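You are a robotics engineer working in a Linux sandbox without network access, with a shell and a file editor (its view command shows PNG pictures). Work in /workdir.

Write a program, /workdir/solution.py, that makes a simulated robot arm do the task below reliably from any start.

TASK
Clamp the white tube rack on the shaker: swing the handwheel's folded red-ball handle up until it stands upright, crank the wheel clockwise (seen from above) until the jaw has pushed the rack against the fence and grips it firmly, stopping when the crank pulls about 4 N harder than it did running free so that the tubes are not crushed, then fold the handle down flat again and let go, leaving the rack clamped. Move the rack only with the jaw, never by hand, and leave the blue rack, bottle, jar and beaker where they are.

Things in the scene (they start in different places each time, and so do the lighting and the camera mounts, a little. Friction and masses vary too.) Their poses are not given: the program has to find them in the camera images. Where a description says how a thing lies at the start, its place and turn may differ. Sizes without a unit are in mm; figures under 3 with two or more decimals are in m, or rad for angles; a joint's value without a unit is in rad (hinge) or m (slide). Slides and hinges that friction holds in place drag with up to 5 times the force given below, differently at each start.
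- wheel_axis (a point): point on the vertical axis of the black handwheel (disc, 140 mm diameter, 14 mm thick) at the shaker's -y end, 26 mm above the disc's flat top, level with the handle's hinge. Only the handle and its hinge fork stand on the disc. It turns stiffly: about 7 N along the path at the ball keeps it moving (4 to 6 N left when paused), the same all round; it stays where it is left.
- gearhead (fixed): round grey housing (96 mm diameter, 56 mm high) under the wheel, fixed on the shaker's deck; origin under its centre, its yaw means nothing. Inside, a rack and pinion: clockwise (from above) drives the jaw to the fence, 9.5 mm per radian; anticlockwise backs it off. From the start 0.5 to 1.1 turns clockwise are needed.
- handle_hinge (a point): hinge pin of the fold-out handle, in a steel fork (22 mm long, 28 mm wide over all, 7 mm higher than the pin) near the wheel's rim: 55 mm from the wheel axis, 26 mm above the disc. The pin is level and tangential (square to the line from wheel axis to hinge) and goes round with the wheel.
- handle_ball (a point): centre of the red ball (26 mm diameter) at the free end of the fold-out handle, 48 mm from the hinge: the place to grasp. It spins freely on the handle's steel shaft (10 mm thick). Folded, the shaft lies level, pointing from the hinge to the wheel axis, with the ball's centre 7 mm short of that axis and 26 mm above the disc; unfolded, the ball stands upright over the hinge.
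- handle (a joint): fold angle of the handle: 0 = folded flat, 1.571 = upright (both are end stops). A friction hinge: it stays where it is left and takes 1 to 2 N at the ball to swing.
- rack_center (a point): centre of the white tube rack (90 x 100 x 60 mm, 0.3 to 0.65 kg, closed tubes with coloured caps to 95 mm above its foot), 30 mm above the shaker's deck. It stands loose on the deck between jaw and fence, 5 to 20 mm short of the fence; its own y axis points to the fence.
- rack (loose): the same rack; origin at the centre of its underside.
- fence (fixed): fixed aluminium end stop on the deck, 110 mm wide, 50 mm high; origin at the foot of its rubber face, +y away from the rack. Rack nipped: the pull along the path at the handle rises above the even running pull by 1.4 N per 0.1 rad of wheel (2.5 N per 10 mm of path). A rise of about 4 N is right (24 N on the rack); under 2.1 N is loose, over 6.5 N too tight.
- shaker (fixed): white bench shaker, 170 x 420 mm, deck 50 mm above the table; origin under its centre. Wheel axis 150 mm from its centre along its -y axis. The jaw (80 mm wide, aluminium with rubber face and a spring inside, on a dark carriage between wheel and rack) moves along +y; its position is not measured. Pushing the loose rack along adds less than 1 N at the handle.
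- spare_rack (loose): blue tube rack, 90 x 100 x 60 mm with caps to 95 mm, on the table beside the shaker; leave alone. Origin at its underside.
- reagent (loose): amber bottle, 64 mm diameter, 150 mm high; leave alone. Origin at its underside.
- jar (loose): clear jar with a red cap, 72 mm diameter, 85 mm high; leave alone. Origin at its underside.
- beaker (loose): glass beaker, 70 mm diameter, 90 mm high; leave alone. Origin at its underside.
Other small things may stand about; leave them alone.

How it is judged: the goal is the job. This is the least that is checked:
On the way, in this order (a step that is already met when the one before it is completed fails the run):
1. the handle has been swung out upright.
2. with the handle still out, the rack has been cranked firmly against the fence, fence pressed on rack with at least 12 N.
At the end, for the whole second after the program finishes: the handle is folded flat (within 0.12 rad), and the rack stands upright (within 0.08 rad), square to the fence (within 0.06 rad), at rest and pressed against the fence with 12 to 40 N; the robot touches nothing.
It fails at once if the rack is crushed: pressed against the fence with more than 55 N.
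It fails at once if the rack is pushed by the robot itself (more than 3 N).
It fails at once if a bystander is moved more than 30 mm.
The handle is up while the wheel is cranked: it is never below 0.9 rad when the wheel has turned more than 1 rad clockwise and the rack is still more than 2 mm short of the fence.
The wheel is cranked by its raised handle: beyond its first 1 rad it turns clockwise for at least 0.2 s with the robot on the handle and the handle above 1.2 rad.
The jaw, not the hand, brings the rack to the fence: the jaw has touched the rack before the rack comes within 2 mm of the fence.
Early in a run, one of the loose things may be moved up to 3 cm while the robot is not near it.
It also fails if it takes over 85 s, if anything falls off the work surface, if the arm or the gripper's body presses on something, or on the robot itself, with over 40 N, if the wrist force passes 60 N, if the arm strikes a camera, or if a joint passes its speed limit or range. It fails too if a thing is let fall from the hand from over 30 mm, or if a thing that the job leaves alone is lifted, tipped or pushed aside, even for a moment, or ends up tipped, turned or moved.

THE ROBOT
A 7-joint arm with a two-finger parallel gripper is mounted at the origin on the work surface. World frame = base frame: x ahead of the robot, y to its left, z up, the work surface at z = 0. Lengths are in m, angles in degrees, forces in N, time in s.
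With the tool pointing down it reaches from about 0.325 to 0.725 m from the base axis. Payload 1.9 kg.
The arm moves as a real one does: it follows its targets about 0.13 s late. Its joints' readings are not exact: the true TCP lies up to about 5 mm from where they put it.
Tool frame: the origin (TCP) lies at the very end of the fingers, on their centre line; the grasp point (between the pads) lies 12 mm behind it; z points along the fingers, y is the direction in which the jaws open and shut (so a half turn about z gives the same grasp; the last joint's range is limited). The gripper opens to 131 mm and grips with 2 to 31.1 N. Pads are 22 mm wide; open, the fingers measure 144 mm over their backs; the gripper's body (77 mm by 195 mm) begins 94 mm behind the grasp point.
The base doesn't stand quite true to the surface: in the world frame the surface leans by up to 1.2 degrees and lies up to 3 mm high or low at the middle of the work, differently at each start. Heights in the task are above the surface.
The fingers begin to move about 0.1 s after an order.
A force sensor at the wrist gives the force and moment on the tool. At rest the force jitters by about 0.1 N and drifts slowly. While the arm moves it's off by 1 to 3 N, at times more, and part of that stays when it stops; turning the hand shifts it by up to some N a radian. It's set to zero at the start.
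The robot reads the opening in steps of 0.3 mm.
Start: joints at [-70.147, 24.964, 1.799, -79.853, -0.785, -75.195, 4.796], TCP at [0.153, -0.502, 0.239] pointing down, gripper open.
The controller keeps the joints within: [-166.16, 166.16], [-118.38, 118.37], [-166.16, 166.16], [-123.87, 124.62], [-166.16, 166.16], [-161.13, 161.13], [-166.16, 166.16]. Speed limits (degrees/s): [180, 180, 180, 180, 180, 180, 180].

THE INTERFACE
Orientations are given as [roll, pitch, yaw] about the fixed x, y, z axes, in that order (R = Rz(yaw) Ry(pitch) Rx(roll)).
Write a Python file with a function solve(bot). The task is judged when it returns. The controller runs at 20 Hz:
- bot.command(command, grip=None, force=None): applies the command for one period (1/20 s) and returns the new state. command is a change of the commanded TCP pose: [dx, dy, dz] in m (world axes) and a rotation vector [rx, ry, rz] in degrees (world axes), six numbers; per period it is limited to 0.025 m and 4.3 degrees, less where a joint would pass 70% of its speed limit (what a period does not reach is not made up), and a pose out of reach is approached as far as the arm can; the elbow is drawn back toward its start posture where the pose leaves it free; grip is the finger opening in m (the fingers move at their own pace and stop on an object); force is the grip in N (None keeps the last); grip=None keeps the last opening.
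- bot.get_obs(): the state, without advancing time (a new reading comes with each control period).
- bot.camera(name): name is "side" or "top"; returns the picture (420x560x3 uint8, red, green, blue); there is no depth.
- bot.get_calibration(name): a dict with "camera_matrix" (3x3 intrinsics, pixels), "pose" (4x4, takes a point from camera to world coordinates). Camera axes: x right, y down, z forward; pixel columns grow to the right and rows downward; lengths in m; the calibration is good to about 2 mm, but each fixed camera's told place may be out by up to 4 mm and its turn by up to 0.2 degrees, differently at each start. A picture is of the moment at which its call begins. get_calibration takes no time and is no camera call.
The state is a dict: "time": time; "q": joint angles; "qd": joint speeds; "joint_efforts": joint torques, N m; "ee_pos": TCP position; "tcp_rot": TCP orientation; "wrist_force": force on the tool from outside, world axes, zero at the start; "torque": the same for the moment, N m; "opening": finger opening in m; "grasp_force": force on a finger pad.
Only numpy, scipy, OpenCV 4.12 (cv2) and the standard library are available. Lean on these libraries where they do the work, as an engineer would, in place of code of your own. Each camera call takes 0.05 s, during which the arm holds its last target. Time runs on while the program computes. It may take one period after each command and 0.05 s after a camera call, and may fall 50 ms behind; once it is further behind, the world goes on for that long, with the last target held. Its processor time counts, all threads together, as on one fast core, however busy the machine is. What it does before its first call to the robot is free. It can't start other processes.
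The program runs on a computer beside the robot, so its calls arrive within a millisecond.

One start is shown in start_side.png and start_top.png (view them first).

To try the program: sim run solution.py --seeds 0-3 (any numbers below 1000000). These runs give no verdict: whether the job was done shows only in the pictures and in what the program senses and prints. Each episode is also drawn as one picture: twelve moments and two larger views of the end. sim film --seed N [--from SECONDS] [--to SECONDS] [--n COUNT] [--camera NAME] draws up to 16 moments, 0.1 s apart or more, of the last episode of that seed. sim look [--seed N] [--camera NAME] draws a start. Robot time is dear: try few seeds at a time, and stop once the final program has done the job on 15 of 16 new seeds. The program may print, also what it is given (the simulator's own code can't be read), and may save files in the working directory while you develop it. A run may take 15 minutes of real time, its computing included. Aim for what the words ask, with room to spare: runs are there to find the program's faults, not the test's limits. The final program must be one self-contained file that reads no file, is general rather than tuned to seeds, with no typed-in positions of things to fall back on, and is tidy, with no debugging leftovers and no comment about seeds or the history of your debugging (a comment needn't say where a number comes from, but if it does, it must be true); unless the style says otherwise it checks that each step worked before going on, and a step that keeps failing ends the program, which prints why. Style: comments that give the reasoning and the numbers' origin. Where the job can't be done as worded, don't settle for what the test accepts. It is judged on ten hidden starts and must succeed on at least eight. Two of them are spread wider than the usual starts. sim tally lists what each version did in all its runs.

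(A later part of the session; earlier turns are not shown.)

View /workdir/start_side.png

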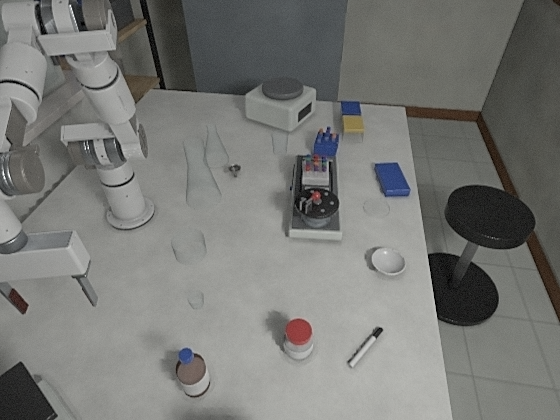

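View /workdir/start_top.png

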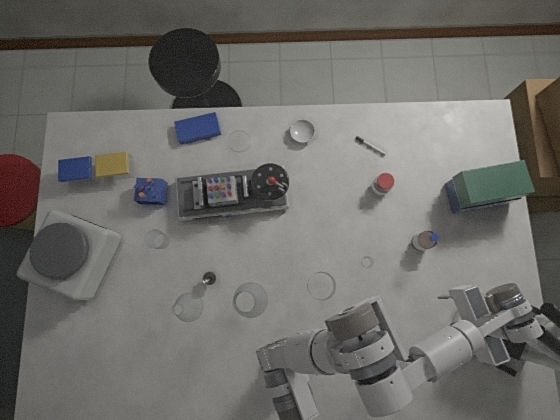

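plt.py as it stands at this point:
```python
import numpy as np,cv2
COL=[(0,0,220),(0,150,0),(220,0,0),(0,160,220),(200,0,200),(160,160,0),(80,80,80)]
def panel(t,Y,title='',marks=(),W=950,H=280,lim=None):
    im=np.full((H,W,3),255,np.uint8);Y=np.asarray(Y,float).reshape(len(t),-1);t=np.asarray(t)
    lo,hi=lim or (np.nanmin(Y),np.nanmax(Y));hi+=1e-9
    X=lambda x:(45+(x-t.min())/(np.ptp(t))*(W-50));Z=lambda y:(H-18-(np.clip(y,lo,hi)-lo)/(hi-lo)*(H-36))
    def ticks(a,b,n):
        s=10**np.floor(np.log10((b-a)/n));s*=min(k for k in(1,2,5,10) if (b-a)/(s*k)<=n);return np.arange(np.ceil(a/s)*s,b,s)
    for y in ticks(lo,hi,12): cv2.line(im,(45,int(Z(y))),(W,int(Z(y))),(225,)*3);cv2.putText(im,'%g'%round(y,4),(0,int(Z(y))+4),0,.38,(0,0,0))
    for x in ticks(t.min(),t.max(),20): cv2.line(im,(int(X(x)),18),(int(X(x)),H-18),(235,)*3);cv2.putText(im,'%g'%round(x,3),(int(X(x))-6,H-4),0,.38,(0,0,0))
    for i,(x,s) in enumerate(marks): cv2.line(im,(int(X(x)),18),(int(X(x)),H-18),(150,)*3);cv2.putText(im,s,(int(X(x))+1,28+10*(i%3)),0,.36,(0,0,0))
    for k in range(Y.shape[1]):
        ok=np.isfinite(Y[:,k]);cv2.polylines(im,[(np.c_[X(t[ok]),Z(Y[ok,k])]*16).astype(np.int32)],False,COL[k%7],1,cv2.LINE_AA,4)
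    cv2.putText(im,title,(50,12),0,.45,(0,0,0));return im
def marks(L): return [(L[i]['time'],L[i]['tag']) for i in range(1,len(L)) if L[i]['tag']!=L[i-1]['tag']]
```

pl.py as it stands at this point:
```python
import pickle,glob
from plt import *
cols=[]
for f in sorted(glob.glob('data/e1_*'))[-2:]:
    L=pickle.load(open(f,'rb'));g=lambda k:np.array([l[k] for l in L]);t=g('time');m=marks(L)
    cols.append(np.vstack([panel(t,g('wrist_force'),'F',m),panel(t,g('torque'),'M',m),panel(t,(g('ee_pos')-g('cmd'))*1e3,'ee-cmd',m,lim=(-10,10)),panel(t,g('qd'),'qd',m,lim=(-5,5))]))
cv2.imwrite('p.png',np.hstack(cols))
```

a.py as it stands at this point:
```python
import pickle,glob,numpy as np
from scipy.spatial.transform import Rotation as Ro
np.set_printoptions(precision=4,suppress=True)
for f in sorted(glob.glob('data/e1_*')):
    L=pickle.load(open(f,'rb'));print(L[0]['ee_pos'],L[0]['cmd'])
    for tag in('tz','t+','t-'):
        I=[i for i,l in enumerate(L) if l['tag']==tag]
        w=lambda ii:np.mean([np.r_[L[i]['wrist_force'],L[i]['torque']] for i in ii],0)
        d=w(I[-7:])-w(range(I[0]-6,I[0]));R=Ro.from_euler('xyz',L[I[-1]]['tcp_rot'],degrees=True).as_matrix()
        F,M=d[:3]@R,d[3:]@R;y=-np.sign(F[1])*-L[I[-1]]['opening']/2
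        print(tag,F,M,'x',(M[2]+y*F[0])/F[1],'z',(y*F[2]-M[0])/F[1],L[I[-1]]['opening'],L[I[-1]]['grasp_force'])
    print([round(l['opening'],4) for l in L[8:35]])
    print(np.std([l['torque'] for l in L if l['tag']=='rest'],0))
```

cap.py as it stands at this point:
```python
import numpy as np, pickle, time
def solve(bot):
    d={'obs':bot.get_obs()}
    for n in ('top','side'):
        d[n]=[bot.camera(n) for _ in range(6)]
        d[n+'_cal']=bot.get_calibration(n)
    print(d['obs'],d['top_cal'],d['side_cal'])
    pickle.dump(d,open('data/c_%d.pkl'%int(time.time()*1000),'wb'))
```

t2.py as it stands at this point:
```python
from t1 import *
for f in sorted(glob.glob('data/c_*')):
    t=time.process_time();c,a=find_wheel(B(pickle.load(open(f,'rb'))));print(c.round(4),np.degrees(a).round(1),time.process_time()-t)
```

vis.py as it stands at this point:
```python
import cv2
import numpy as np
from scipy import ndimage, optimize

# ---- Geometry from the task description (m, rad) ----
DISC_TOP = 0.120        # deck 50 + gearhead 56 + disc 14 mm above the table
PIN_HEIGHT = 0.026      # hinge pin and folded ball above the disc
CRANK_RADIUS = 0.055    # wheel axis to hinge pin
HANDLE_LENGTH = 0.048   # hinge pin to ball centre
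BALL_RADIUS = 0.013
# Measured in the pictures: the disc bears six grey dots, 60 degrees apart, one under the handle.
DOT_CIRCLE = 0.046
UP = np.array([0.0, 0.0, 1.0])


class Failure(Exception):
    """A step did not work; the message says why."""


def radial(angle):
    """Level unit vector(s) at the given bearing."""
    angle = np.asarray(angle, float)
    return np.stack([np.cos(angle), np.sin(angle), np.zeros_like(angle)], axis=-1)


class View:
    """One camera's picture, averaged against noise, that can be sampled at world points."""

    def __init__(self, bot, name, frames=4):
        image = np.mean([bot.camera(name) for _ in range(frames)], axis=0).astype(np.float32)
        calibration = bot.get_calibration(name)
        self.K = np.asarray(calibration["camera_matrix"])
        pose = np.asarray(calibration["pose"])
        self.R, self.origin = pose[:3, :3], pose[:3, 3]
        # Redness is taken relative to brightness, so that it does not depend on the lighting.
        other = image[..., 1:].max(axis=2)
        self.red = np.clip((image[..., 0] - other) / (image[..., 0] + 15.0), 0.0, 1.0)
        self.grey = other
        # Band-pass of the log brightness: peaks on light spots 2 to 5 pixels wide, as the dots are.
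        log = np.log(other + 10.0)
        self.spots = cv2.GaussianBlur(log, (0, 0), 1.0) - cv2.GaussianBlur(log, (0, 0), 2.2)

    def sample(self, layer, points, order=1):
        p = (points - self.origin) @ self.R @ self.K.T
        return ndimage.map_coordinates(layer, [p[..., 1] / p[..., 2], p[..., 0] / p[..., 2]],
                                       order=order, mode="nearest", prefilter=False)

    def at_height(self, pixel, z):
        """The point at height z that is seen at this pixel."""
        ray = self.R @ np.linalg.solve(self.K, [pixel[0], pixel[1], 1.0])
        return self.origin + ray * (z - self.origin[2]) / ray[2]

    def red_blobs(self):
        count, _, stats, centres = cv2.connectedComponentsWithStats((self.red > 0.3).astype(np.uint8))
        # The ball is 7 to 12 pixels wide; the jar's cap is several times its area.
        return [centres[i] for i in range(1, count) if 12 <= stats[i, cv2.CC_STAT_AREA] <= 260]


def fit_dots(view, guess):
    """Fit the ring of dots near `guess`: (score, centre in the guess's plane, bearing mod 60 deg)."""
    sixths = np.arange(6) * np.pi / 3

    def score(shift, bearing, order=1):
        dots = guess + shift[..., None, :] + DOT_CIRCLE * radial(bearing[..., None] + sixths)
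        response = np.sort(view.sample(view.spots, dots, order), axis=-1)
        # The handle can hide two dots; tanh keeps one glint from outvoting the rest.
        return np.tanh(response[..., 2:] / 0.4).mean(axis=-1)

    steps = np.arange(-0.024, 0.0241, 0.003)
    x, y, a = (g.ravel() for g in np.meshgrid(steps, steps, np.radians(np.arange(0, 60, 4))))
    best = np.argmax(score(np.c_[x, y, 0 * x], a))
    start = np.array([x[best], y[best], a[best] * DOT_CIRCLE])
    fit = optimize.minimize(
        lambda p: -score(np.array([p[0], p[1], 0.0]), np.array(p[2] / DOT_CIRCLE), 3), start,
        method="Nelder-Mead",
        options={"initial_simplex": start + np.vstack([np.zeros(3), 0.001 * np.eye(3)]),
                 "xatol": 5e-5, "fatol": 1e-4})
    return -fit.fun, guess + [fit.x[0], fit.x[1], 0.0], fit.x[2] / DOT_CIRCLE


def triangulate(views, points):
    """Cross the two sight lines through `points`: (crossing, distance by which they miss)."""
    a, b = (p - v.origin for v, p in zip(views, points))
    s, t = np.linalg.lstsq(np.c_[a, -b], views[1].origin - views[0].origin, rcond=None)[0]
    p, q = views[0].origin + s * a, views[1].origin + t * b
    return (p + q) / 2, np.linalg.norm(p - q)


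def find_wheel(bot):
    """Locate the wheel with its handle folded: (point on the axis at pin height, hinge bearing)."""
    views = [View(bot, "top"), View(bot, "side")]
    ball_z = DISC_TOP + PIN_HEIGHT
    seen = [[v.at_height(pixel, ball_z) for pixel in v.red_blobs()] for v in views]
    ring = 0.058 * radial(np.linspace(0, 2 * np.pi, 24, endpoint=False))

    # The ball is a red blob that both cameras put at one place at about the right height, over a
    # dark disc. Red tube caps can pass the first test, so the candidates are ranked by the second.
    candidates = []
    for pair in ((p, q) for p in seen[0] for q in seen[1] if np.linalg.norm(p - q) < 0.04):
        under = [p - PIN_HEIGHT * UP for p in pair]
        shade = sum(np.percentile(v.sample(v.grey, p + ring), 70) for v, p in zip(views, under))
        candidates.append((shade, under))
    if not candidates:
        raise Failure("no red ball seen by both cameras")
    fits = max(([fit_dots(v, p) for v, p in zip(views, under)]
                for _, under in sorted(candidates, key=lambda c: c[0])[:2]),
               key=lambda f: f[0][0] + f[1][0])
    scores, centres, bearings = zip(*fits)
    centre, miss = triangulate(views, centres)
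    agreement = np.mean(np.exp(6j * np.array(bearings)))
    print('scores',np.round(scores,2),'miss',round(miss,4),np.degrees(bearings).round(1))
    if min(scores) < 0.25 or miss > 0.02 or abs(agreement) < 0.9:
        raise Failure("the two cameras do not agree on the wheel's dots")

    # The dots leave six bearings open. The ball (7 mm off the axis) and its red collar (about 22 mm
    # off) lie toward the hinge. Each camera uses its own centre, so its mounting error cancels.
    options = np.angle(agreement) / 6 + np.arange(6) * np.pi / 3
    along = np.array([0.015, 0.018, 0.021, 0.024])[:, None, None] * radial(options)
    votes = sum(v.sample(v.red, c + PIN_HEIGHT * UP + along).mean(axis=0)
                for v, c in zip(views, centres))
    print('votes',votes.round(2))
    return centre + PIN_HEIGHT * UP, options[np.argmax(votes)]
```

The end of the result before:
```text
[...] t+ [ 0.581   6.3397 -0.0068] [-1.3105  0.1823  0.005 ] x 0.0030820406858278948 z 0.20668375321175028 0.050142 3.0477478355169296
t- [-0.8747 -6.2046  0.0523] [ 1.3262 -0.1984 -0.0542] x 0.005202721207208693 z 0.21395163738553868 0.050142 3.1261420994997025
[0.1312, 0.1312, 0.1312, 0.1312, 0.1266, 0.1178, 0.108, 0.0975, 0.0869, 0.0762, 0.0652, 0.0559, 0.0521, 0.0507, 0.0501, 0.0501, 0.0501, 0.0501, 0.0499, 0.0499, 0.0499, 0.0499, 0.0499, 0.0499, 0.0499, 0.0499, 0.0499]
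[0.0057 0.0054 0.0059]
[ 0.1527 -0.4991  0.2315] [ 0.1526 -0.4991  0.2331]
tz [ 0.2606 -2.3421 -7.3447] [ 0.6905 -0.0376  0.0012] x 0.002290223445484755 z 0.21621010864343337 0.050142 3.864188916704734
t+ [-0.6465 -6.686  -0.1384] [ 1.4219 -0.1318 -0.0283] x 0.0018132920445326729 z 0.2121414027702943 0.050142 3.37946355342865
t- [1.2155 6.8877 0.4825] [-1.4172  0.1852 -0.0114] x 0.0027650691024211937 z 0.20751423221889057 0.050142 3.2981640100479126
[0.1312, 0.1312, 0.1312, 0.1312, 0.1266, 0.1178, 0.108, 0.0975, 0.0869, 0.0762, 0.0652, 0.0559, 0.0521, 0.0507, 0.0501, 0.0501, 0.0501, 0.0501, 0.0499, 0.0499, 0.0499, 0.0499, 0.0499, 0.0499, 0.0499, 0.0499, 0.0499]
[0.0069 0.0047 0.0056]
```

```bash
cd /workdir; cat > ctl.txt <<'E'


class Arm:
    """Keeps track of the commanded pose (the controller only takes changes) and of the force zero."""

    def __init__(self, bot):
        self.bot = bot
        self.state = bot.get_obs()
        self.zero = np.zeros(6)
        self.sync()

    @property
    def position(self):
        return np.asarray(self.state["ee_pos"])

    @property
    def rotation(self):
        return Rotation.from_euler("xyz", self.state["tcp_rot"], degrees=True)

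    @property
    def wrench(self):
        return np.r_[self.state["wrist_force"], self.state["torque"]] - self.zero

    @property
    def force(self):
        return self.wrench[:3]

    def sync(self):
        """At rest and touching nothing: take the measured pose as the commanded one."""
        self.target, self.target_rotation = self.position.copy(), self.rotation

    def step(self, target=None, rotation=None, grip=None, force=None):
        target = self.target if target is None else target
        rotation = self.target_rotation if rotation is None else rotation
        turn = (rotation * self.target_rotation.inv()).as_rotvec(degrees=True)
        self.state = self.bot.command([*(target - self.target), *turn], grip=grip, force=force)
        self.target, self.target_rotation = np.array(target), rotation

    def hold(self, seconds, **grip):
        """Stay put; returns the mean wrench meanwhile."""
        readings = []
        for _ in range(round(seconds / DT)):
            self.step(**grip)
            readings.append(self.wrench)
        return np.mean(readings, axis=0)

    def tare(self):
        self.hold(0.3)
        self.zero = self.zero + self.hold(0.4)

    def move(self, target, rotation=None, speed=0.08, limit=12.0, **grip):
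        """Smooth straight move that should meet nothing."""
        start, start_rotation = self.target, self.target_rotation
        turn = np.zeros(3) if rotation is None else (rotation * start_rotation.inv()).as_rotvec()
        seconds = max(0.3, np.linalg.norm(target - start) / speed, np.linalg.norm(turn) / 0.8)
        for s in ease(seconds):
            self.step(start + s * (target - start), Rotation.from_rotvec(s * turn) * start_rotation, **grip)
            if np.linalg.norm(self.force) > limit:
                raise Failure("unexpected contact during a free move")

    def touch(self, direction, reach, speed=0.01):
        """Creep until something pushes back: (TCP position, wrench) at rest against it."""
        start = self.target
        while -self.force @ direction < 3.0:
            if np.linalg.norm(self.target - start) > reach:
                raise Failure("felt nothing where the cameras put the wheel")
            self.step(self.target + direction * speed * DT)
        self.hold(0.2)
        wrench = self.hold(0.4)
        return self.position, wrench


def ease(seconds):
    s = np.linspace(0.0, 1.0, int(np.ceil(seconds / DT)) + 1)[1:]
    return s * s * (3 - 2 * s)


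def clockwise(bearing):
    return np.cross(radial(bearing), UP)


def hand_rotation(bearing, place):
    """Tool down, jaws shutting along the hinge pin; of the two such turns the one that keeps the
    last joint nearest the middle of its range (tool x toward the arm's own bearing)."""
    ahead = np.arctan2(place[1], place[0])
    yaw = ahead + (bearing - ahead + np.pi / 2) % np.pi - np.pi / 2
    return Rotation.from_euler("xyz", [np.pi, 0.0, yaw])


def ball_place(axis, bearing, fold):
    return (axis + (CRANK_RADIUS - HANDLE_LENGTH * np.cos(fold)) * radial(bearing)
            + HANDLE_LENGTH * np.sin(fold) * UP)


def feel_for_ball(arm, ball):
    """With the open fingers astride the ball, touch it with each pad in turn; returns its centre."""
    for attempt in range(3):
        found = []
        for side in (1, -1):
            tool = arm.target_rotation.as_matrix()
            half = arm.state["opening"] / 2
            tcp, wrench = arm.touch(-side * tool[:, 1], half + 0.005)
            force, moment = wrench[:3] @ tool, wrench[3:] @ tool
            x = (moment[2] + side * half * force[0]) / force[1]
            found.append(tcp + tool[:, 0] * np.clip(x, -0.012, 0.012) + tool[:, 1] * side * (half - BALL_RADIUS))
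            found[-1][2] = ball[2]
            print('touch', (found[-1]-ball).round(4), round(x,4), force.round(1))
            arm.move(np.mean(found, axis=0) - GRASP_DEPTH * UP, speed=0.04, limit=20)
            arm.hold(0.4, grip=NEAR_OPENING)
        if np.linalg.norm(found[0] - found[1]) < 0.004:
            return np.mean(found, axis=0)
    raise Failure("touches on the two sides of the ball do not agree")


def approach(arm, axis, bearing):
    ball = ball_place(axis, bearing, 0.0)
    rotation = hand_rotation(bearing, axis)
    above = ball + 0.08 * UP
    arm.move(np.r_[above[:2], max(above[2], arm.target[2])], rotation, speed=0.25, grip=WIDE_OPENING)
    arm.hold(0.4)
    arm.sync()
    arm.move(ball + 0.03 * UP, rotation)
    arm.tare()
    arm.move(ball - 0.008 * UP, speed=0.04)
    tcp, _ = arm.touch(-UP, 0.035)
    print('dz',tcp[2] + PIN_HEIGHT-ball[2])
    ball[2] = tcp[2] + PIN_HEIGHT
    arm.move(ball - GRASP_DEPTH * UP, speed=0.04, limit=20)
    arm.tare()
    ball = feel_for_ball(arm, ball)
    return ball - (CRANK_RADIUS - HANDLE_LENGTH) * radial(bearing)


def check_grasp(arm):
    if abs(arm.state["opening"] - 2 * BALL_RADIUS) > 0.004:
        raise Failure("the ball is not between the pads")


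def grasp(arm, force):
    arm.hold(0.6, grip=0.0, force=force)
    check_grasp(arm)


def swing(arm, axis, bearing, start, end):
    out, across = radial(bearing), clockwise(bearing)
    hinge = axis + CRANK_RADIUS * out - GRASP_DEPTH * UP
    sense = np.sign(end - start)
    fold, length, side = start, HANDLE_LENGTH, 0.0
    for i in range(200):
        offset = arm.position - hinge
        now = np.arctan2(offset @ UP, -offset @ out)
        shaft = -np.cos(now) * out + np.sin(now) * UP
        forward = sense * (np.sin(now) * out + np.cos(now) * UP)
        length += YIELD * DT * (arm.force @ shaft)
        side += YIELD * DT * (arm.force @ across)
        left = sense * (end - now)
        push = -arm.force @ forward
        if left < 0.1 and push > 8: break
        if left < -0.15: break
        fold += sense * DT * (0.5 if left > 0.25 else 0.15) * min(1, (i + 1) / 6)
        arm.step(hinge + length * (-np.cos(fold) * out + np.sin(fold) * UP) + side * across)
        check_grasp(arm)
    arm.hold(0.3)
    print('swing', now, push, length, side)


def crank(arm, axis, bearing):
    centre = axis + (HANDLE_LENGTH - GRASP_DEPTH) * UP
    offset = arm.target - centre
    radius, height = np.hypot(*offset[:2]), offset[2]
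    lead = bearing + np.angle(complex(*offset[:2]) * np.exp(-1j * bearing))
    angle = bearing
    turned, pulls = [], []
    while True:
        offset = arm.position - centre
        angle += np.angle(complex(*offset[:2]) * np.exp(-1j * angle))
        turned.append(bearing - angle)
        pulls.append(-arm.force @ clockwise(angle))
        radius += YIELD * DT * (arm.force @ radial(angle) + 2.0)
        height += YIELD * DT * arm.force[2]
        t, p = np.array(turned), np.array(pulls)
        if turned[-1] > 1.5:
            free = np.median(p[(t > 0.4) & (t < turned[-1] - 0.4)])
            if np.mean(p[-5:]) - free > 3.6:
                break
        if turned[-1] > 8.5 or np.linalg.norm(arm.force) > 45: raise Failure('no nip')
        lead -= CRANK_SPEED / CRANK_RADIUS * DT
        arm.step(centre + radius * radial(lead) + height * UP)
        check_grasp(arm)
    print('crank', turned[-1], free, np.mean(arm.hold(0.4)[:3] @ -clockwise(angle)))
    offset = arm.position - centre
    return np.arctan2(offset[1], offset[0])


def release(arm):
    for _ in range(24):
        arm.step(arm.target + 1.5 * YIELD * DT * arm.force)
    arm.hold(0.5, grip=0.044)


def solve(bot):
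    axis, bearing = find_wheel(bot)
    arm = Arm(bot)
    axis = approach(arm, axis, bearing)
    print(axis, bearing)
    grasp(arm, 15)
    swing(arm, axis, bearing, 0.0, np.pi / 2)
    grasp(arm, 30)
    bearing = crank(arm, axis, bearing)
    release(arm)
    arm.move(ball_place(axis, bearing, np.pi / 2) - GRASP_DEPTH * UP, hand_rotation(bearing, axis))
    arm.tare()
    grasp(arm, 15)
    swing(arm, axis, bearing, np.pi / 2, 0.0)
    release(arm)
    arm.move(arm.target + 0.09 * UP)
    arm.move(np.r_[0.45 * radial(np.arctan2(axis[1],axis[0])-0.7)[:2], arm.target[2]+.03], speed=0.25)
    a2, b2 = find_wheel(bot)
    print('end', a2, np.degrees(b2), np.degrees(bearing))
E
python3 - <<'E'
s=open('vis.py').read()
s=s.replace("from scipy import ndimage, optimize\n","from scipy import ndimage, optimize\nfrom scipy.spatial.transform import Rotation\n")
s=s.replace("UP = np","""DT = 0.05
GRASP_DEPTH = 0.012
WIDE_OPENING = 0.060
NEAR_OPENING = 0.036
YIELD = 0.0008
CRANK_SPEED = 0.015
UP = np""")
s=s.replace("return centre + PIN_HEIGHT * UP, options","centre = (centre + np.mean(centres, axis=0)) / 2\n    return centre + PIN_HEIGHT * UP, options")
open('solution.py','w').write(s+open('ctl.txt').read())
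E
cat > wrap.txt <<'E'

import pickle as _pk, time as _tm, sys as _sys
_solve=solve
class _B:
    def __init__(s,b): s.b=b;s.L=[];s.c=np.zeros(3);s.im=[]
    def __getattr__(s,n): return getattr(s.b,n)
    def camera(s,n):
        im=s.b.camera(n);s.im.append((n,im,s.b.get_calibration(n)));return im
    def command(s,c,**k):
        f=_sys._getframe(1);A=f.f_locals.get('self');tag='';loc={}
        while f:
            n=f.f_code.co_name
            if n in('feel_for_ball','approach','grasp','swing','crank','release','solve','regrasp'):
                tag=n;loc={a:np.array(v) for a,v in f.f_locals.items() if a in('axis','bearing','angle','now','centre')};break
            f=f.f_back
        o=s.b.command(c,**k);s.L.append(dict(o,cmd=A.target+np.array(c[:3]),zero=A.zero.copy(),tag=tag,loc=loc));return o
def solve(bot):
    b=_B(bot)
    try: _solve(b)
    finally:
        n='data/r_%d.pkl'%int(_tm.time()*1e4);print(n);_pk.dump((b.L,b.im),open(n,'wb'))
E
cat > pl.py <<'E'
import pickle,glob,sys
from plt import *
cols=[]
for f in sys.argv[1:]:
    L,_=pickle.load(open(f,'rb'));g=lambda k:np.array([l[k] for l in L]);t=g('time');m=marks(L)
    F=g('wrist_force')-g('zero')[:,:3];P=g('ee_pos')
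    ax=[l['loc']['axis'] for l in L if l['tag']=='swing'][0]
    an=np.array([l['loc'].get('angle',l['loc'].get('bearing',np.nan)) for l in L],float)
    for i in range(1,len(an)):
        if np.isnan(an[i]):an[i]=an[i-1]
    u=np.c_[np.cos(an),np.sin(an),0*an];cw=np.c_[np.sin(an),-np.cos(an),0*an]
    d=P-ax;e=g('cmd')-P
    cols.append(np.vstack([panel(t,-np.c_[(F*cw).sum(1),(F*u).sum(1),F[:,2]],'push cw(r), out(g), up(b) '+f,m,H=400),
      panel(t,np.c_[(d*cw).sum(1),(d*u).sum(1),d[:,2]]*1e3,'pos',m,lim=(-20,65)),
      panel(t,np.c_[(e*cw).sum(1),(e*u).sum(1),e[:,2]]*1e3,'cmd-ee',m,lim=(-10,15),H=220),panel(t,np.c_[g('opening')*1e3,g('grasp_force')],'grip',m,lim=(0,45),H=200)]))
cv2.imwrite('p.png',np.hstack(cols))
E
cat solution.py wrap.txt > dev.py; sim run dev.py --seeds 0-1; python3 pl.py $(ls data/r_*|tail -2)
```

View /workdir/p.png

```text
seed 0: ran (63.08 s, 0.12 s of it while the program computed)
  peaks (forces smoothed over 0.04 s; joint_speed as a share of its limit): {'wrist_N': 12.36, 'joint_speed': 0.36}
  printed:
    scores [0.7  0.79] miss 0.0043 [49.  48.9]
    votes [0.1  0.05 0.17 0.45 0.85 0.44]
    dz 0.0010295442698289303
    touch [ 0.0013 -0.0006  0.    ] 0.0001 [0.9 6.1 0.2]
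    touch [ 0.0013 -0.0024  0.    ] -0.0018 [-0.4 -6.1 -0.2]
    [ 0.62141305 -0.26021457  0.14762283] 3.9963190049894606
    swing 1.6333677926677228 8.06030111226012 0.049368570255202276 -0.0005997869222381342
    crank 5.927999504012162 7.481825611343736 11.835947999623604
    swing -0.03995186391066335 8.134245357605787 0.050189376509988386 0.0005281440109989242
    scores [0.69 0.79] miss 0.0041 [9.5 9.3]
    votes [0.1  0.07 0.22 0.46 0.83 0.4 ]
    end [ 0.62000066 -0.25877381  0.14676419] 249.37830005016184 -112.27155581657772
    data/r_17992158269517.pkl
seed 1: ran (54.41 s, 0.11 s of it while the program computed)
  peaks (forces smoothed over 0.04 s; joint_speed as a share of its limit): {'wrist_N': 11.93, 'joint_speed': 0.35}
  printed:
    scores [0.55 0.77] miss 0.0002 [57.8 57.7]
    votes [0.88 0.52 0.11 0.02 0.09 0.51]
    dz 0.006615190692381451
    touch [ 0.0023 -0.0062  0.    ] 0.0023 [0.6 5.9 0.1]
    touch [ 0.0036 -0.0078  0.    ] 0.0013 [-1.1 -5.9 -0.5]
    [ 0.52702652 -0.14610078  0.14781018] -0.03922312298265677
    swing 1.6557002052886616 8.467876652186181 0.049193899162294795 0.0006895489147388677
    crank 4.679491619291549 7.64080784144603 11.51891207777917
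    swing -0.0449294758266646 8.284038340600583 0.05105966659150459 0.00038206883234854496
    scores [0.57 0.75] miss 0.0 [31.3 32.3]
    votes [0.17 0.48 0.83 0.39 0.1  0.07]
    end [ 0.52497317 -0.13955697  0.14170599] 91.831025506766 87.9722631733626
    data/r_17992158157661.pkl
seed 0 drawn, picture: /workdir/pics/film_12_0.png
seed 1 drawn, picture: /workdir/pics/film_12_1.png
2 run
```

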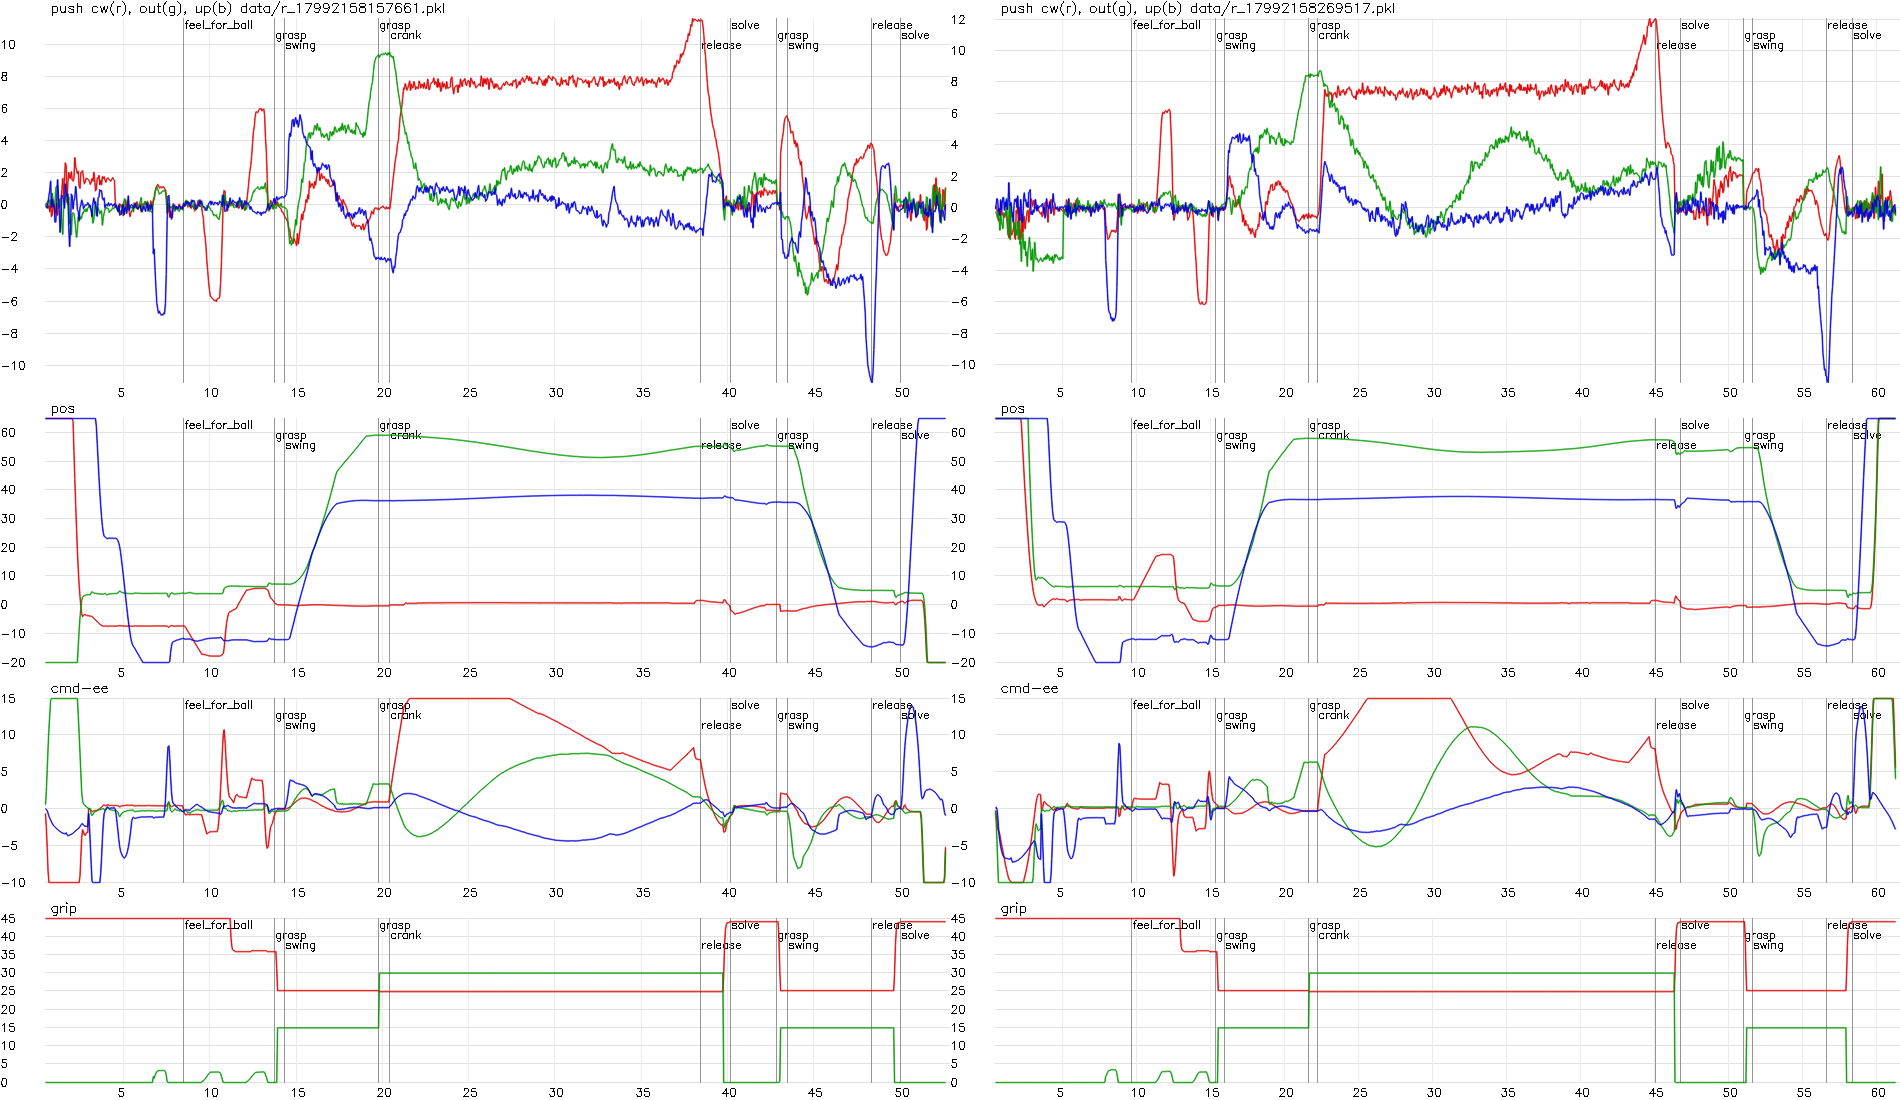

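View /workdir/pics/film_12_1.png

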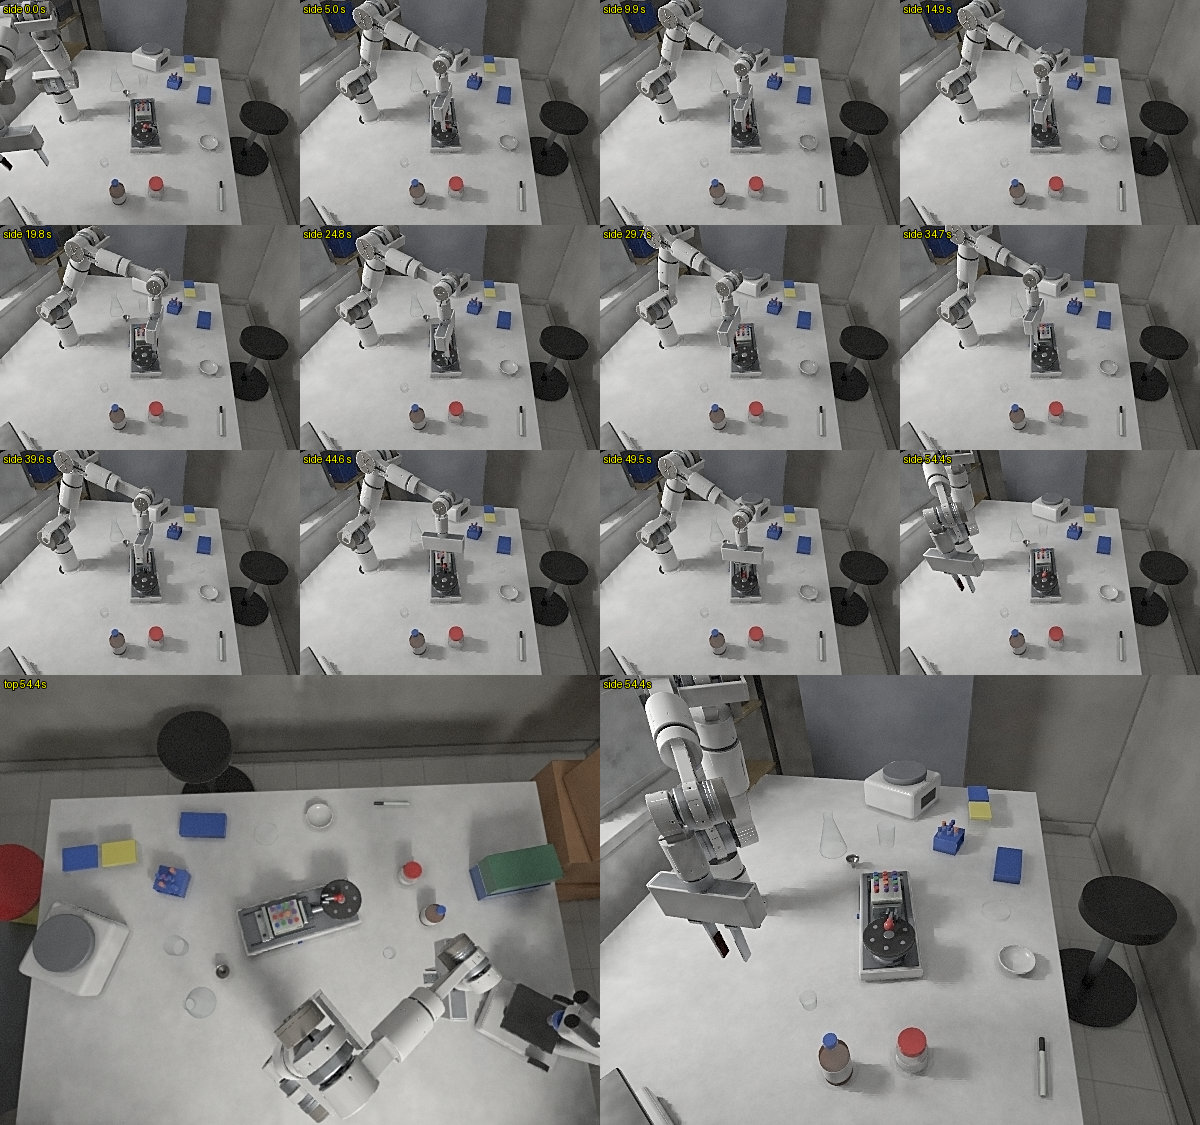

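```bash
cd /workdir; cat > a.py <<'E'
import pickle,glob,numpy as np
np.set_printoptions(precision=1,suppress=True,linewidth=200)
for f in sorted(glob.glob('data/r_*')):
    L,_=pickle.load(open(f,'rb'));C=[l for l in L if l['tag']=='crank']
    for l in C[:40:5]+C[40::25]:
        print('%.1f %.0f'%(l['time'],np.degrees(l['loc']['angle'])),(l['cmd']-l['ee_pos'])*1e3,l['wrist_force']-l['zero'][:3],l['tcp_rot'],l['q'],l['joint_efforts'])
E
python3 a.py
```

```text
20.4 -2 [ 3.  -1.9  0.3] [-9.5  0.1  3.4] [-179.9    0.5   -2.2] [-13.7  37.4   5.7 -68.1  -3.5 -75.2  -6. ] [ -0.1 -28.1   0.9  12.3  -0.5   3.    0. ]
20.6 -2 [ 1.2 -5.7  1.1] [-8.8  2.4  3.8] [-179.7    0.5   -2.1] [-13.9  37.4   5.8 -68.1  -3.3 -75.2  -6.3] [ -1.3 -30.9  -0.3  10.7  -0.8   2.9   0.1]
20.9 -2 [-0.6 -9.4  1.7] [-6.8  4.3  1.9] [-179.3    0.3   -2. ] [-14.2  37.3   5.9 -68.2  -3.  -75.1  -6.7] [ -2.9 -31.8  -1.8  10.7  -1.6   2.7  -0. ]
21.1 -3 [ -2.3 -12.9   2. ] [-5.1  6.9  0.9] [-179.     0.2   -1.8] [-14.4  37.2   6.  -68.3  -2.8 -75.   -7.1] [ -4.4 -32.1  -3.3  10.6  -2.3   2.4  -0.1]
21.4 -4 [ -3.9 -14.2   2.1] [-3.7  7.5  0.4] [-179.     0.    -1.7] [-14.7  37.1   6.  -68.4  -2.7 -74.8  -7.5] [ -4.9 -32.5  -4.2  10.3  -2.4   1.8  -0.1]
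21.6 -7 [ -5.2 -14.9   2.1] [-2.1  7.9 -0.4] [-178.9   -0.2   -1.7] [-15.1  37.1   6.  -68.5  -2.6 -74.6  -7.9] [ -5.1 -32.9  -4.9  10.   -2.6   1.4  -0.1]
21.9 -10 [ -6.4 -15.4   2. ] [-1.3  7.6 -0.6] [-178.9   -0.3   -1.6] [-15.4  37.    6.  -68.7  -2.6 -74.4  -8.2] [ -5.3 -33.   -5.8   9.7  -2.6   1.   -0.1]
22.1 -13 [ -7.5 -15.4   1.7] [ 0.2  7.7 -1.1] [-178.9   -0.5   -1.6] [-15.7  36.9   6.  -68.8  -2.5 -74.2  -8.6] [ -5.4 -32.9  -6.    9.2  -2.6   0.7  -0.1]
22.4 -17 [ -8.5 -15.3   1.5] [ 0.9  7.7 -1. ] [-178.9   -0.6   -1.6] [-16.1  36.8   5.9 -69.   -2.5 -74.   -9. ] [ -5.5 -32.8  -6.    9.   -2.6   0.4  -0.1]
23.6 -36 [-12.1 -13.4   0.3] [ 3.9  6.1 -1. ] [-179.1   -1.1   -1.6] [-17.6  35.9   5.5 -70.6  -2.2 -72.8 -10.9] [ -5.2 -32.   -6.    7.5  -2.4  -0.6  -0. ]
24.9 -56 [-14.2 -10.4  -0.8] [ 6.3  4.4 -0.9] [-179.4   -1.4   -1.7] [-18.8  34.3   4.8 -73.3  -1.9 -71.3 -12.7] [ -4.5 -30.8  -5.7   6.5  -2.   -1.2   0. ]
26.1 -77 [-15.4  -7.1  -1.7] [ 6.8  2.5 -0.8] [-179.6   -1.6   -1.7] [-19.5  32.2   3.8 -77.   -1.4 -69.4 -14.1] [ -3.8 -29.3  -5.1   5.7  -1.5  -1.6  -0.1]
27.4 -98 [-15.6  -3.3  -2.6] [ 7.8  1.3 -0.7] [-179.9   -1.7   -1.8] [-19.3  29.7   2.8 -81.2  -0.9 -67.5 -14.8] [ -0.9 -27.7  -4.6   5.1  -1.1  -2.   -0.1]
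28.6 -119 [-15.    0.7  -3.5] [ 7.6 -1.9 -0.4] [179.8  -1.8  -1.9] [-18.3  27.3   1.7 -85.2  -0.5 -65.7 -14.7] [  0.4 -26.2  -3.3   4.5  -0.3  -2.3   0. ]
29.9 -140 [-13.3   4.6  -4.2] [ 7.2 -4.3 -0.5] [179.5  -1.8  -2. ] [-16.5  25.3   0.7 -88.5  -0.4 -64.4 -13.7] [  1.9 -24.8  -1.8   4.3   0.6  -2.2   0.1]
31.1 -161 [-10.5   7.4  -4.4] [ 4.9 -6.2 -0.1] [179.3  -1.6  -2.1] [-14.2  23.9  -0.  -90.8  -0.4 -63.7 -11.9] [  3.4 -23.7  -0.3   4.8   1.4  -1.8  -0. ]
32.4 -182 [-7.1  9.1 -4. ] [ 2.4 -7.7  0.3] [179.2  -1.2  -2.2] [-11.7  23.3  -0.4 -91.8  -0.4 -63.6  -9.7] [  4.4 -23.3   1.    5.8   1.9  -1.    0.1]
33.6 -203 [-3.1  9.5 -3.5] [-0.2 -8.1  0.4] [179.3  -0.9  -2.4] [ -9.5  23.4  -0.5 -91.6  -0.5 -64.   -7.3] [  5.  -20.2   2.7   8.7   1.7  -0.5   0.1]
34.9 -223 [ 0.6  8.5 -2.5] [-3.3 -7.5  0.7] [179.4  -0.4  -2.5] [ -7.8  24.4  -0.2 -90.1  -0.5 -65.1  -5.3] [  4.8 -20.7   3.2  10.3   1.5   0.7   0. ]
36.1 -243 [ 3.2  6.1 -1.3] [-6.1 -5.3  0.3] [179.6   0.   -2.5] [ -6.7  26.1   0.4 -87.4  -0.7 -66.5  -3.7] [  4.2 -22.2   2.8  11.6   1.    1.5   0.1]
37.4 -262 [ 6.5  3.4 -0. ] [-9.1 -2.9  1.3] [179.7   0.5  -2.4] [ -6.5  28.2   1.2 -84.1  -0.9 -68.3  -2.7] [  2.5 -23.3   2.4  13.2   0.4   2.8   0.1]
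22.2 229 [-4.5 -4.2 -0.3] [5.1 6.7 1.5] [179.9  -0.6  49.2] [-28.7  44.2   9.2 -55.3  -6.  -80.7 -70.3] [ -6.3 -35.5  -6.4   7.   -2.9  -0.6   0. ]
22.5 229 [-6.5 -0.5 -0.2] [ 8.2  4.  -1. ] [179.6  -0.6  49.2] [-28.6  43.8   9.1 -56.1  -6.  -79.9 -70.2] [ -3.8 -36.2  -6.6   6.7  -2.5  -1.9   0. ]
22.8 229 [-7.6  2.7 -0.7] [10.6  1.  -2.8] [179.2  -0.5  49.1] [-28.4  43.3   8.8 -57.   -5.9 -79.1 -70. ] [ -2.7 -36.8  -6.    5.9  -1.9  -2.8   0.1]
23.0 225 [-6.9  4.2 -1.2] [ 9.9 -0.5 -2. ] [179.1  -0.4  49. ] [-28.2  42.8   8.5 -58.   -5.8 -78.5 -69.8] [ -2.1 -36.1  -5.5   5.6  -1.6  -2.9   0.1]
23.2 222 [-6.3  5.7 -1.6] [ 9.7 -1.  -1.7] [179.   -0.3  48.9] [-27.9  42.3   8.3 -59.   -5.8 -78.  -69.6] [ -1.4 -35.7  -5.    5.5  -1.3  -2.8   0. ]
23.5 219 [-5.6  7.1 -1.9] [ 9.4 -1.5 -1.6] [178.9  -0.2  48.9] [-27.6  41.9   8.  -59.8  -5.7 -77.6 -69.4] [ -0.9 -35.2  -4.4   5.3  -0.9  -2.8   0. ]
23.8 216 [-4.9  8.4 -2.2] [ 8.7 -2.6 -1.3] [178.9  -0.   48.8] [-27.4  41.4   7.8 -60.6  -5.6 -77.2 -69.2] [ -0.3 -34.9  -3.9   5.1  -0.6  -2.7   0.1]
24.0 212 [-4.1  9.7 -2.5] [ 8.2 -3.5 -1.2] [178.9   0.1  48.8] [-27.1  41.1   7.6 -61.3  -5.6 -76.9 -68.9] [  0.4 -34.4  -3.4   5.1  -0.4  -2.6   0. ]
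24.2 209 [-3.3 10.9 -2.7] [ 8.3 -4.  -0.5] [178.8   0.2  48.7] [-26.8  40.7   7.4 -62.   -5.6 -76.6 -68.7] [  0.9 -34.1  -2.9   5.1  -0.1  -2.5   0. ]
25.5 194 [ 1.  15.5 -3.2] [ 4.5 -6.4  0.2] [178.9   0.7  48.5] [-25.3  39.4   6.7 -64.4  -5.5 -75.6 -67.3] [  3.2 -33.   -0.8   5.6   1.1  -1.8   0.1]
26.8 179 [ 5.4 18.1 -2.9] [ 0.5 -7.7  0.6] [179.2   1.1  48.3] [-23.6  38.8   6.2 -65.6  -5.4 -75.5 -65.7] [  4.8 -32.6   0.8   6.7   1.7  -0.6   0. ]
28.0 160 [ 9.1 18.2 -2.1] [-2.7 -6.8 -0.2] [179.5   1.4  48.2] [-21.9  38.8   6.2 -65.7  -5.4 -75.9 -63.9] [  5.3 -29.7   2.5   9.9   1.4  -0.1   0.1]
29.2 140 [11.8 16.4 -1.5] [-6.  -4.8  1. ] [180.    1.4  48.2] [-20.3  39.7   6.6 -64.   -5.6 -77.2 -62.1] [  4.8 -29.7   2.5  11.1   0.9   1.2   0. ]
30.5 117 [12.6 13.6 -0.6] [-6.7 -2.6  1. ] [-179.8    1.4   48.2] [-19.1  41.6   7.5 -60.3  -6.2 -79.3 -60.5] [  3.9 -30.8   2.   11.7   0.4   1.7   0.1]
31.8 93 [12.6 10.7  0.3] [-7.6 -0.9  0.9] [-179.5    1.3   48.3] [-18.6  44.6   8.8 -54.7  -7.2 -82.2 -59.5] [  2.9 -32.6   1.2  12.2  -0.1   2.1   0.1]
33.0 69 [12.2  7.3  1.1] [-8.3  0.   0.9] [-179.4    1.3   48.5] [-18.7  48.2  10.6 -47.6  -8.7 -85.9 -59.2] [  0.3 -34.5   0.7  12.4  -0.5   2.3  -0.1]
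34.2 47 [11.   3.5  1.8] [-8.4  1.9  0.6] [-179.1    1.1   48.6] [-19.4  52.1  12.6 -39.9 -10.5 -90.1 -59.9] [ -1.  -36.3  -0.4  12.5  -1.1   2.5   0. ]
35.5 27 [ 8.7 -0.8  2.5] [-7.6  4.4  0.6] [-179.     0.8   48.8] [-20.3  55.5  14.7 -32.7 -12.3 -93.9 -61.3] [ -2.7 -37.7  -1.7  12.4  -1.9   2.4  -0. ]
36.8 8 [ 5.3 -4.8  2.9] [-5.4  6.9 -0.2] [-179.     0.4   49.1] [-21.5  58.   16.6 -27.3 -14.  -96.7 -63. ] [ -4.7 -38.6  -3.1  11.9  -2.6   1.9  -0. ]
38.0 -10 [ 1.4 -7.3  2.9] [-1.3  8.2 -0.6] [-179.2   -0.    49.3] [-22.9  59.2  18.  -24.8 -15.1 -97.8 -64.6] [ -6.3 -39.1  -4.1  11.2  -3.2   0.9  -0. ]
39.2 -29 [-2.  -7.6  3. ] [ 1.8  7.6 -0.1] [-179.5   -0.3   49.3] [-24.5  58.8  18.3 -25.6 -15.2 -97.  -65.9] [ -6.9 -42.2  -6.    8.7  -2.9   0.3  -0. ]
40.5 -48 [-4.3 -6.2  2.5] [ 5.   5.8 -0.8] [-179.8   -0.4   49.3] [-26.3  56.9  17.2 -29.8 -13.9 -94.4 -67. ] [ -6.7 -41.9  -6.    8.2  -2.7  -0.6  -0. ]
41.8 -68 [-5.8 -4.   1.6] [ 6.7  4.5 -0.9] [179.9  -0.5  49.2] [-27.7  54.   15.2 -35.9 -11.9 -90.8 -68.1] [ -6.1 -40.8  -5.9   7.6  -2.5  -1.3  -0.1]
43.0 -88 [-6.3 -1.   0.6] [ 7.7  2.5 -0.9] [179.6  -0.4  49.1] [-28.7  50.6  13.1 -42.8  -9.9 -86.9 -68.9] [ -5.3 -39.4  -5.6   7.   -2.1  -1.9  -0.1]
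44.2 -106 [-8.4  2.8 -0.8] [11.2 -0.7 -1.9] [179.   -0.4  49. ] [-28.9  47.2  11.1 -49.6  -8.2 -82.8 -69.4] [ -3.8 -38.   -5.4   5.6  -1.5  -3.1  -0. ]
```

```bash
cd /workdir; sed -i '/print/d' cap.py; sim run cap.py --seeds 10-25 >/dev/null; python3 t2.py | paste - - - | awk '{print}' | cut -c1-170
cat solution.py > e2.py; cat >> e2.py <<'E'

def solve(bot):
    arm=Arm(bot);u=radial(-0.55)
    R=Rotation.from_euler('xyz',[np.pi,0,-.55])
    arm.move(.65*u+.24*UP,R,speed=.25,grip=.03);arm.hold(.4);arm.sync()
    arm.move(.70*u+.2*UP,R)
    for i in range(50):
        arm.step(arm.target+.002*u)
        if i%4==0: print(round(np.hypot(*arm.target[:2]),3),round(np.hypot(*arm.position[:2]),4),arm.position[2].round(4),arm.state['tcp_rot'].round(1),arm.state['q'].round(0))
E
sim run e2.py --seeds 1
```

```text
scores [0.74 0.79] miss 0.0017 [34.1 34.5]	votes [0.58 0.86 0.48 0.1  0.07 0.23]	[ 0.6113 -0.0701  0.1474] 34.3 0.09092989800000018
scores [0.67 0.76] miss 0.0003 [44.5 44.9]	votes [0.04 0.08 0.42 0.82 0.58 0.14]	[ 0.6301 -0.2199  0.1465] 164.7 0.08407636100000015
scores [0.7  0.79] miss 0.0042 [49.1 48.8]	votes [0.1  0.05 0.16 0.45 0.85 0.44]	[ 0.62   -0.2588  0.1475] 229.0 0.10630894099999999
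scores [0.55 0.76] miss 0.0002 [57.8 57.6]	votes [0.88 0.52 0.12 0.02 0.08 0.51]	[ 0.524  -0.1373  0.1364] -2.3 0.08057807000000006
scores [0.71 0.64] miss 0.0008 [ 0.1 -0.1]	votes [0.47 0.25 0.17 0.11 0.38 0.73]	[ 0.4404 -0.0156  0.1506] 300.0 0.08634052800000003
scores [0.67 0.71] miss 0.0017 [55.7 55.7]	votes [0.14 0.53 0.74 0.39 0.25 0.1 ]	[ 0.6415 -0.1036  0.1445] 115.7 0.11571016500000009
scores [0.5 0.8] miss 0.0035 [37.6 36.9]	votes [0.21 0.42 0.77 0.36 0.15 0.15]	[ 0.6007 -0.0746  0.1497] 97.3 0.1299420029999998
scores [0.65 0.74] miss 0.0 [ 7.5 10.3]	votes [0.75 0.63 0.13 0.02 0.1  0.46]	[ 0.5652 -0.1661  0.1499] 8.9 0.1061507060000002
scores [0.73 0.73] miss 0.0051 [33.2 32.2]	votes [0.63 0.49 0.23 0.08 0.08 0.41]	[0.4476 0.0629 0.1479] -27.3 0.09384570500000011
scores [0.63 0.7 ] miss 0.0033 [20.  22.5]	votes [0.33 0.16 0.06 0.07 0.45 0.75]	[ 0.5328 -0.1174  0.1503] 321.3 0.08576489500000006
scores [0.7  0.59] miss 0.0046 [27.3 27.4]	votes [0.33 0.73 0.29 0.07 0.06 0.13]	[ 0.5413 -0.2216  0.1454] 87.4 0.08542275000000021
scores [0.58 0.52] miss 0.0016 [22.3 22.3]	votes [0.1  0.36 0.67 0.31 0.18 0.08]	[ 0.623  -0.0496  0.1534] 142.3 0.08685764400000018
scores [0.67 0.77] miss 0.0015 [13.9 14.3]	votes [0.92 0.69 0.12 0.03 0.13 0.54]	[ 0.5908 -0.2455  0.1438] 14.1 0.10535009700000009
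scores [0.42 0.73] miss 0.0008 [3.4 3.6]	votes [0.09 0.37 0.7  0.33 0.21 0.08]	[ 0.5479 -0.1029  0.1412] 123.5 0.08249670500000006
scores [0.57 0.85] miss 0.0014 [10.9 11.6]	votes [0.03 0.15 0.47 0.67 0.57 0.15]	[ 0.5643 -0.0892  0.141 ] 191.2 0.08561629800000015
scores [0.66 0.71] miss 0.0017 [47.  47.2]	votes [0.05 0.12 0.52 0.79 0.52 0.14]	[ 0.5559 -0.0702  0.1499] 167.1 0.084304194
scores [0.69 0.69] miss 0.001 [57.8 -1.7]	votes [0.03 0.08 0.44 0.75 0.56 0.1 ]	[ 0.4804 -0.1168  0.1516] 178.0 0.08677025199999999
scores [0.61 0.76] miss 0.0025 [28.6 28.7]	votes [0.8  0.51 0.11 0.04 0.16 0.56]	[ 0.572  -0.0595  0.1432] 28.6 0.085852504
scores [0.49 0.78] miss 0.0011 [49.9 50.2]	votes [0.1  0.38 0.75 0.31 0.12 0.05]	[ 0.5014 -0.2399  0.149 ] 110.1 0.07319455799999997
scores [0.54 0.78] miss 0.0074 [-2.5 56.8]	votes [0.45 0.81 0.41 0.06 0.06 0.18]	[ 0.5682 -0.1402  0.1453] 57.1 0.09425004200000009
scores [0.72 0.61] miss 0.0003 [50.2 50.1]	votes [0.11 0.41 0.75 0.2  0.09 0.07]	[ 0.6731 -0.0658  0.1481] 110.1 0.09887092399999986
scores [0.65 0.77] miss 0.0053 [7.5 7.8]	votes [0.51 0.35 0.22 0.1  0.47 0.73]	[0.5119 0.0205 0.1512] 307.7 0.12259882900000019
scores [0.54 0.77] miss 0.0019 [36.6 36.8]	votes [0.58 0.72 0.46 0.1  0.05 0.16]	[ 0.4492 -0.0805  0.1332] 36.7 0.1071548739999999
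scores [0.6  0.69] miss 0.0046 [10.8 10.2]	votes [0.81 0.43 0.09 0.02 0.08 0.44]	[ 0.5218 -0.2631  0.15  ] 10.5 0.09098581099999992
seed 1: ran (6.8 s)
  peaks (forces smoothed over 0.04 s; joint_speed as a share of its limit): {'wrist_N': 1.06, 'joint_speed': 0.7}
  printed:
    0.702 0.698 0.1988 [-180.     0.2  -31.5] [-35.  50.  18. -41. -14. -91.   9.]
    0.71 0.7055 0.2005 [180.   -0.  -31.5] [-34.  52.  19. -38. -15. -92.   8.]
    0.718 0.7134 0.2 [-180.    -0.   -31.5] [-34.  54.  19. -34. -16. -94.   8.]
    0.726 0.7214 0.1999 [-180.    -0.   -31.5] [-34.  56.  20. -29. -17. -96.   8.]
    0.734 0.7295 0.1999 [-180.    -0.   -31.5] [ -33.   59.   22.  -23.  -19. -100.    7.]
    0.742 0.7383 0.2006 [ 1.798e+02 -1.000e-01 -3.140e+01] [ -32.   63.   27.  -14.  -25. -105.    6.]
    0.75 0.7428 0.1946 [-179.9    0.4  -31.5] [ -35.   63.   48.  -13.  -44. -108.    7.]
    0.758 0.7474 0.1944 [180.    0.6 -31.6] [ -41.   63.   73.  -17.  -66. -111.    9.]
    0.766 0.7511 0.1914 [-179.9    0.6  -31.7] [ -44.   66.   93.  -19.  -84. -114.    9.]
    0.774 0.7534 0.19 [-179.9    0.3  -31.7] [ -44.   67.  100.  -19.  -92. -115.    8.]
    0.782 0.7558 0.1896 [-1.80e+02 -1.00e-01 -3.15e+01] [ -44.   67.  102.  -19.  -93. -115.    8.]
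    0.79 0.7585 0.1885 [180.   -0.5 -31.4] [ -44.   68.  102.  -19.  -94. -115.    8.]
    0.798 0.7609 0.1868 [180.   -0.8 -31.3] [ -44.   68.  102.  -19.  -94. -114.    8.]
seed 1 drawn, picture: /workdir/pics/film_29_1.png
1 run
```

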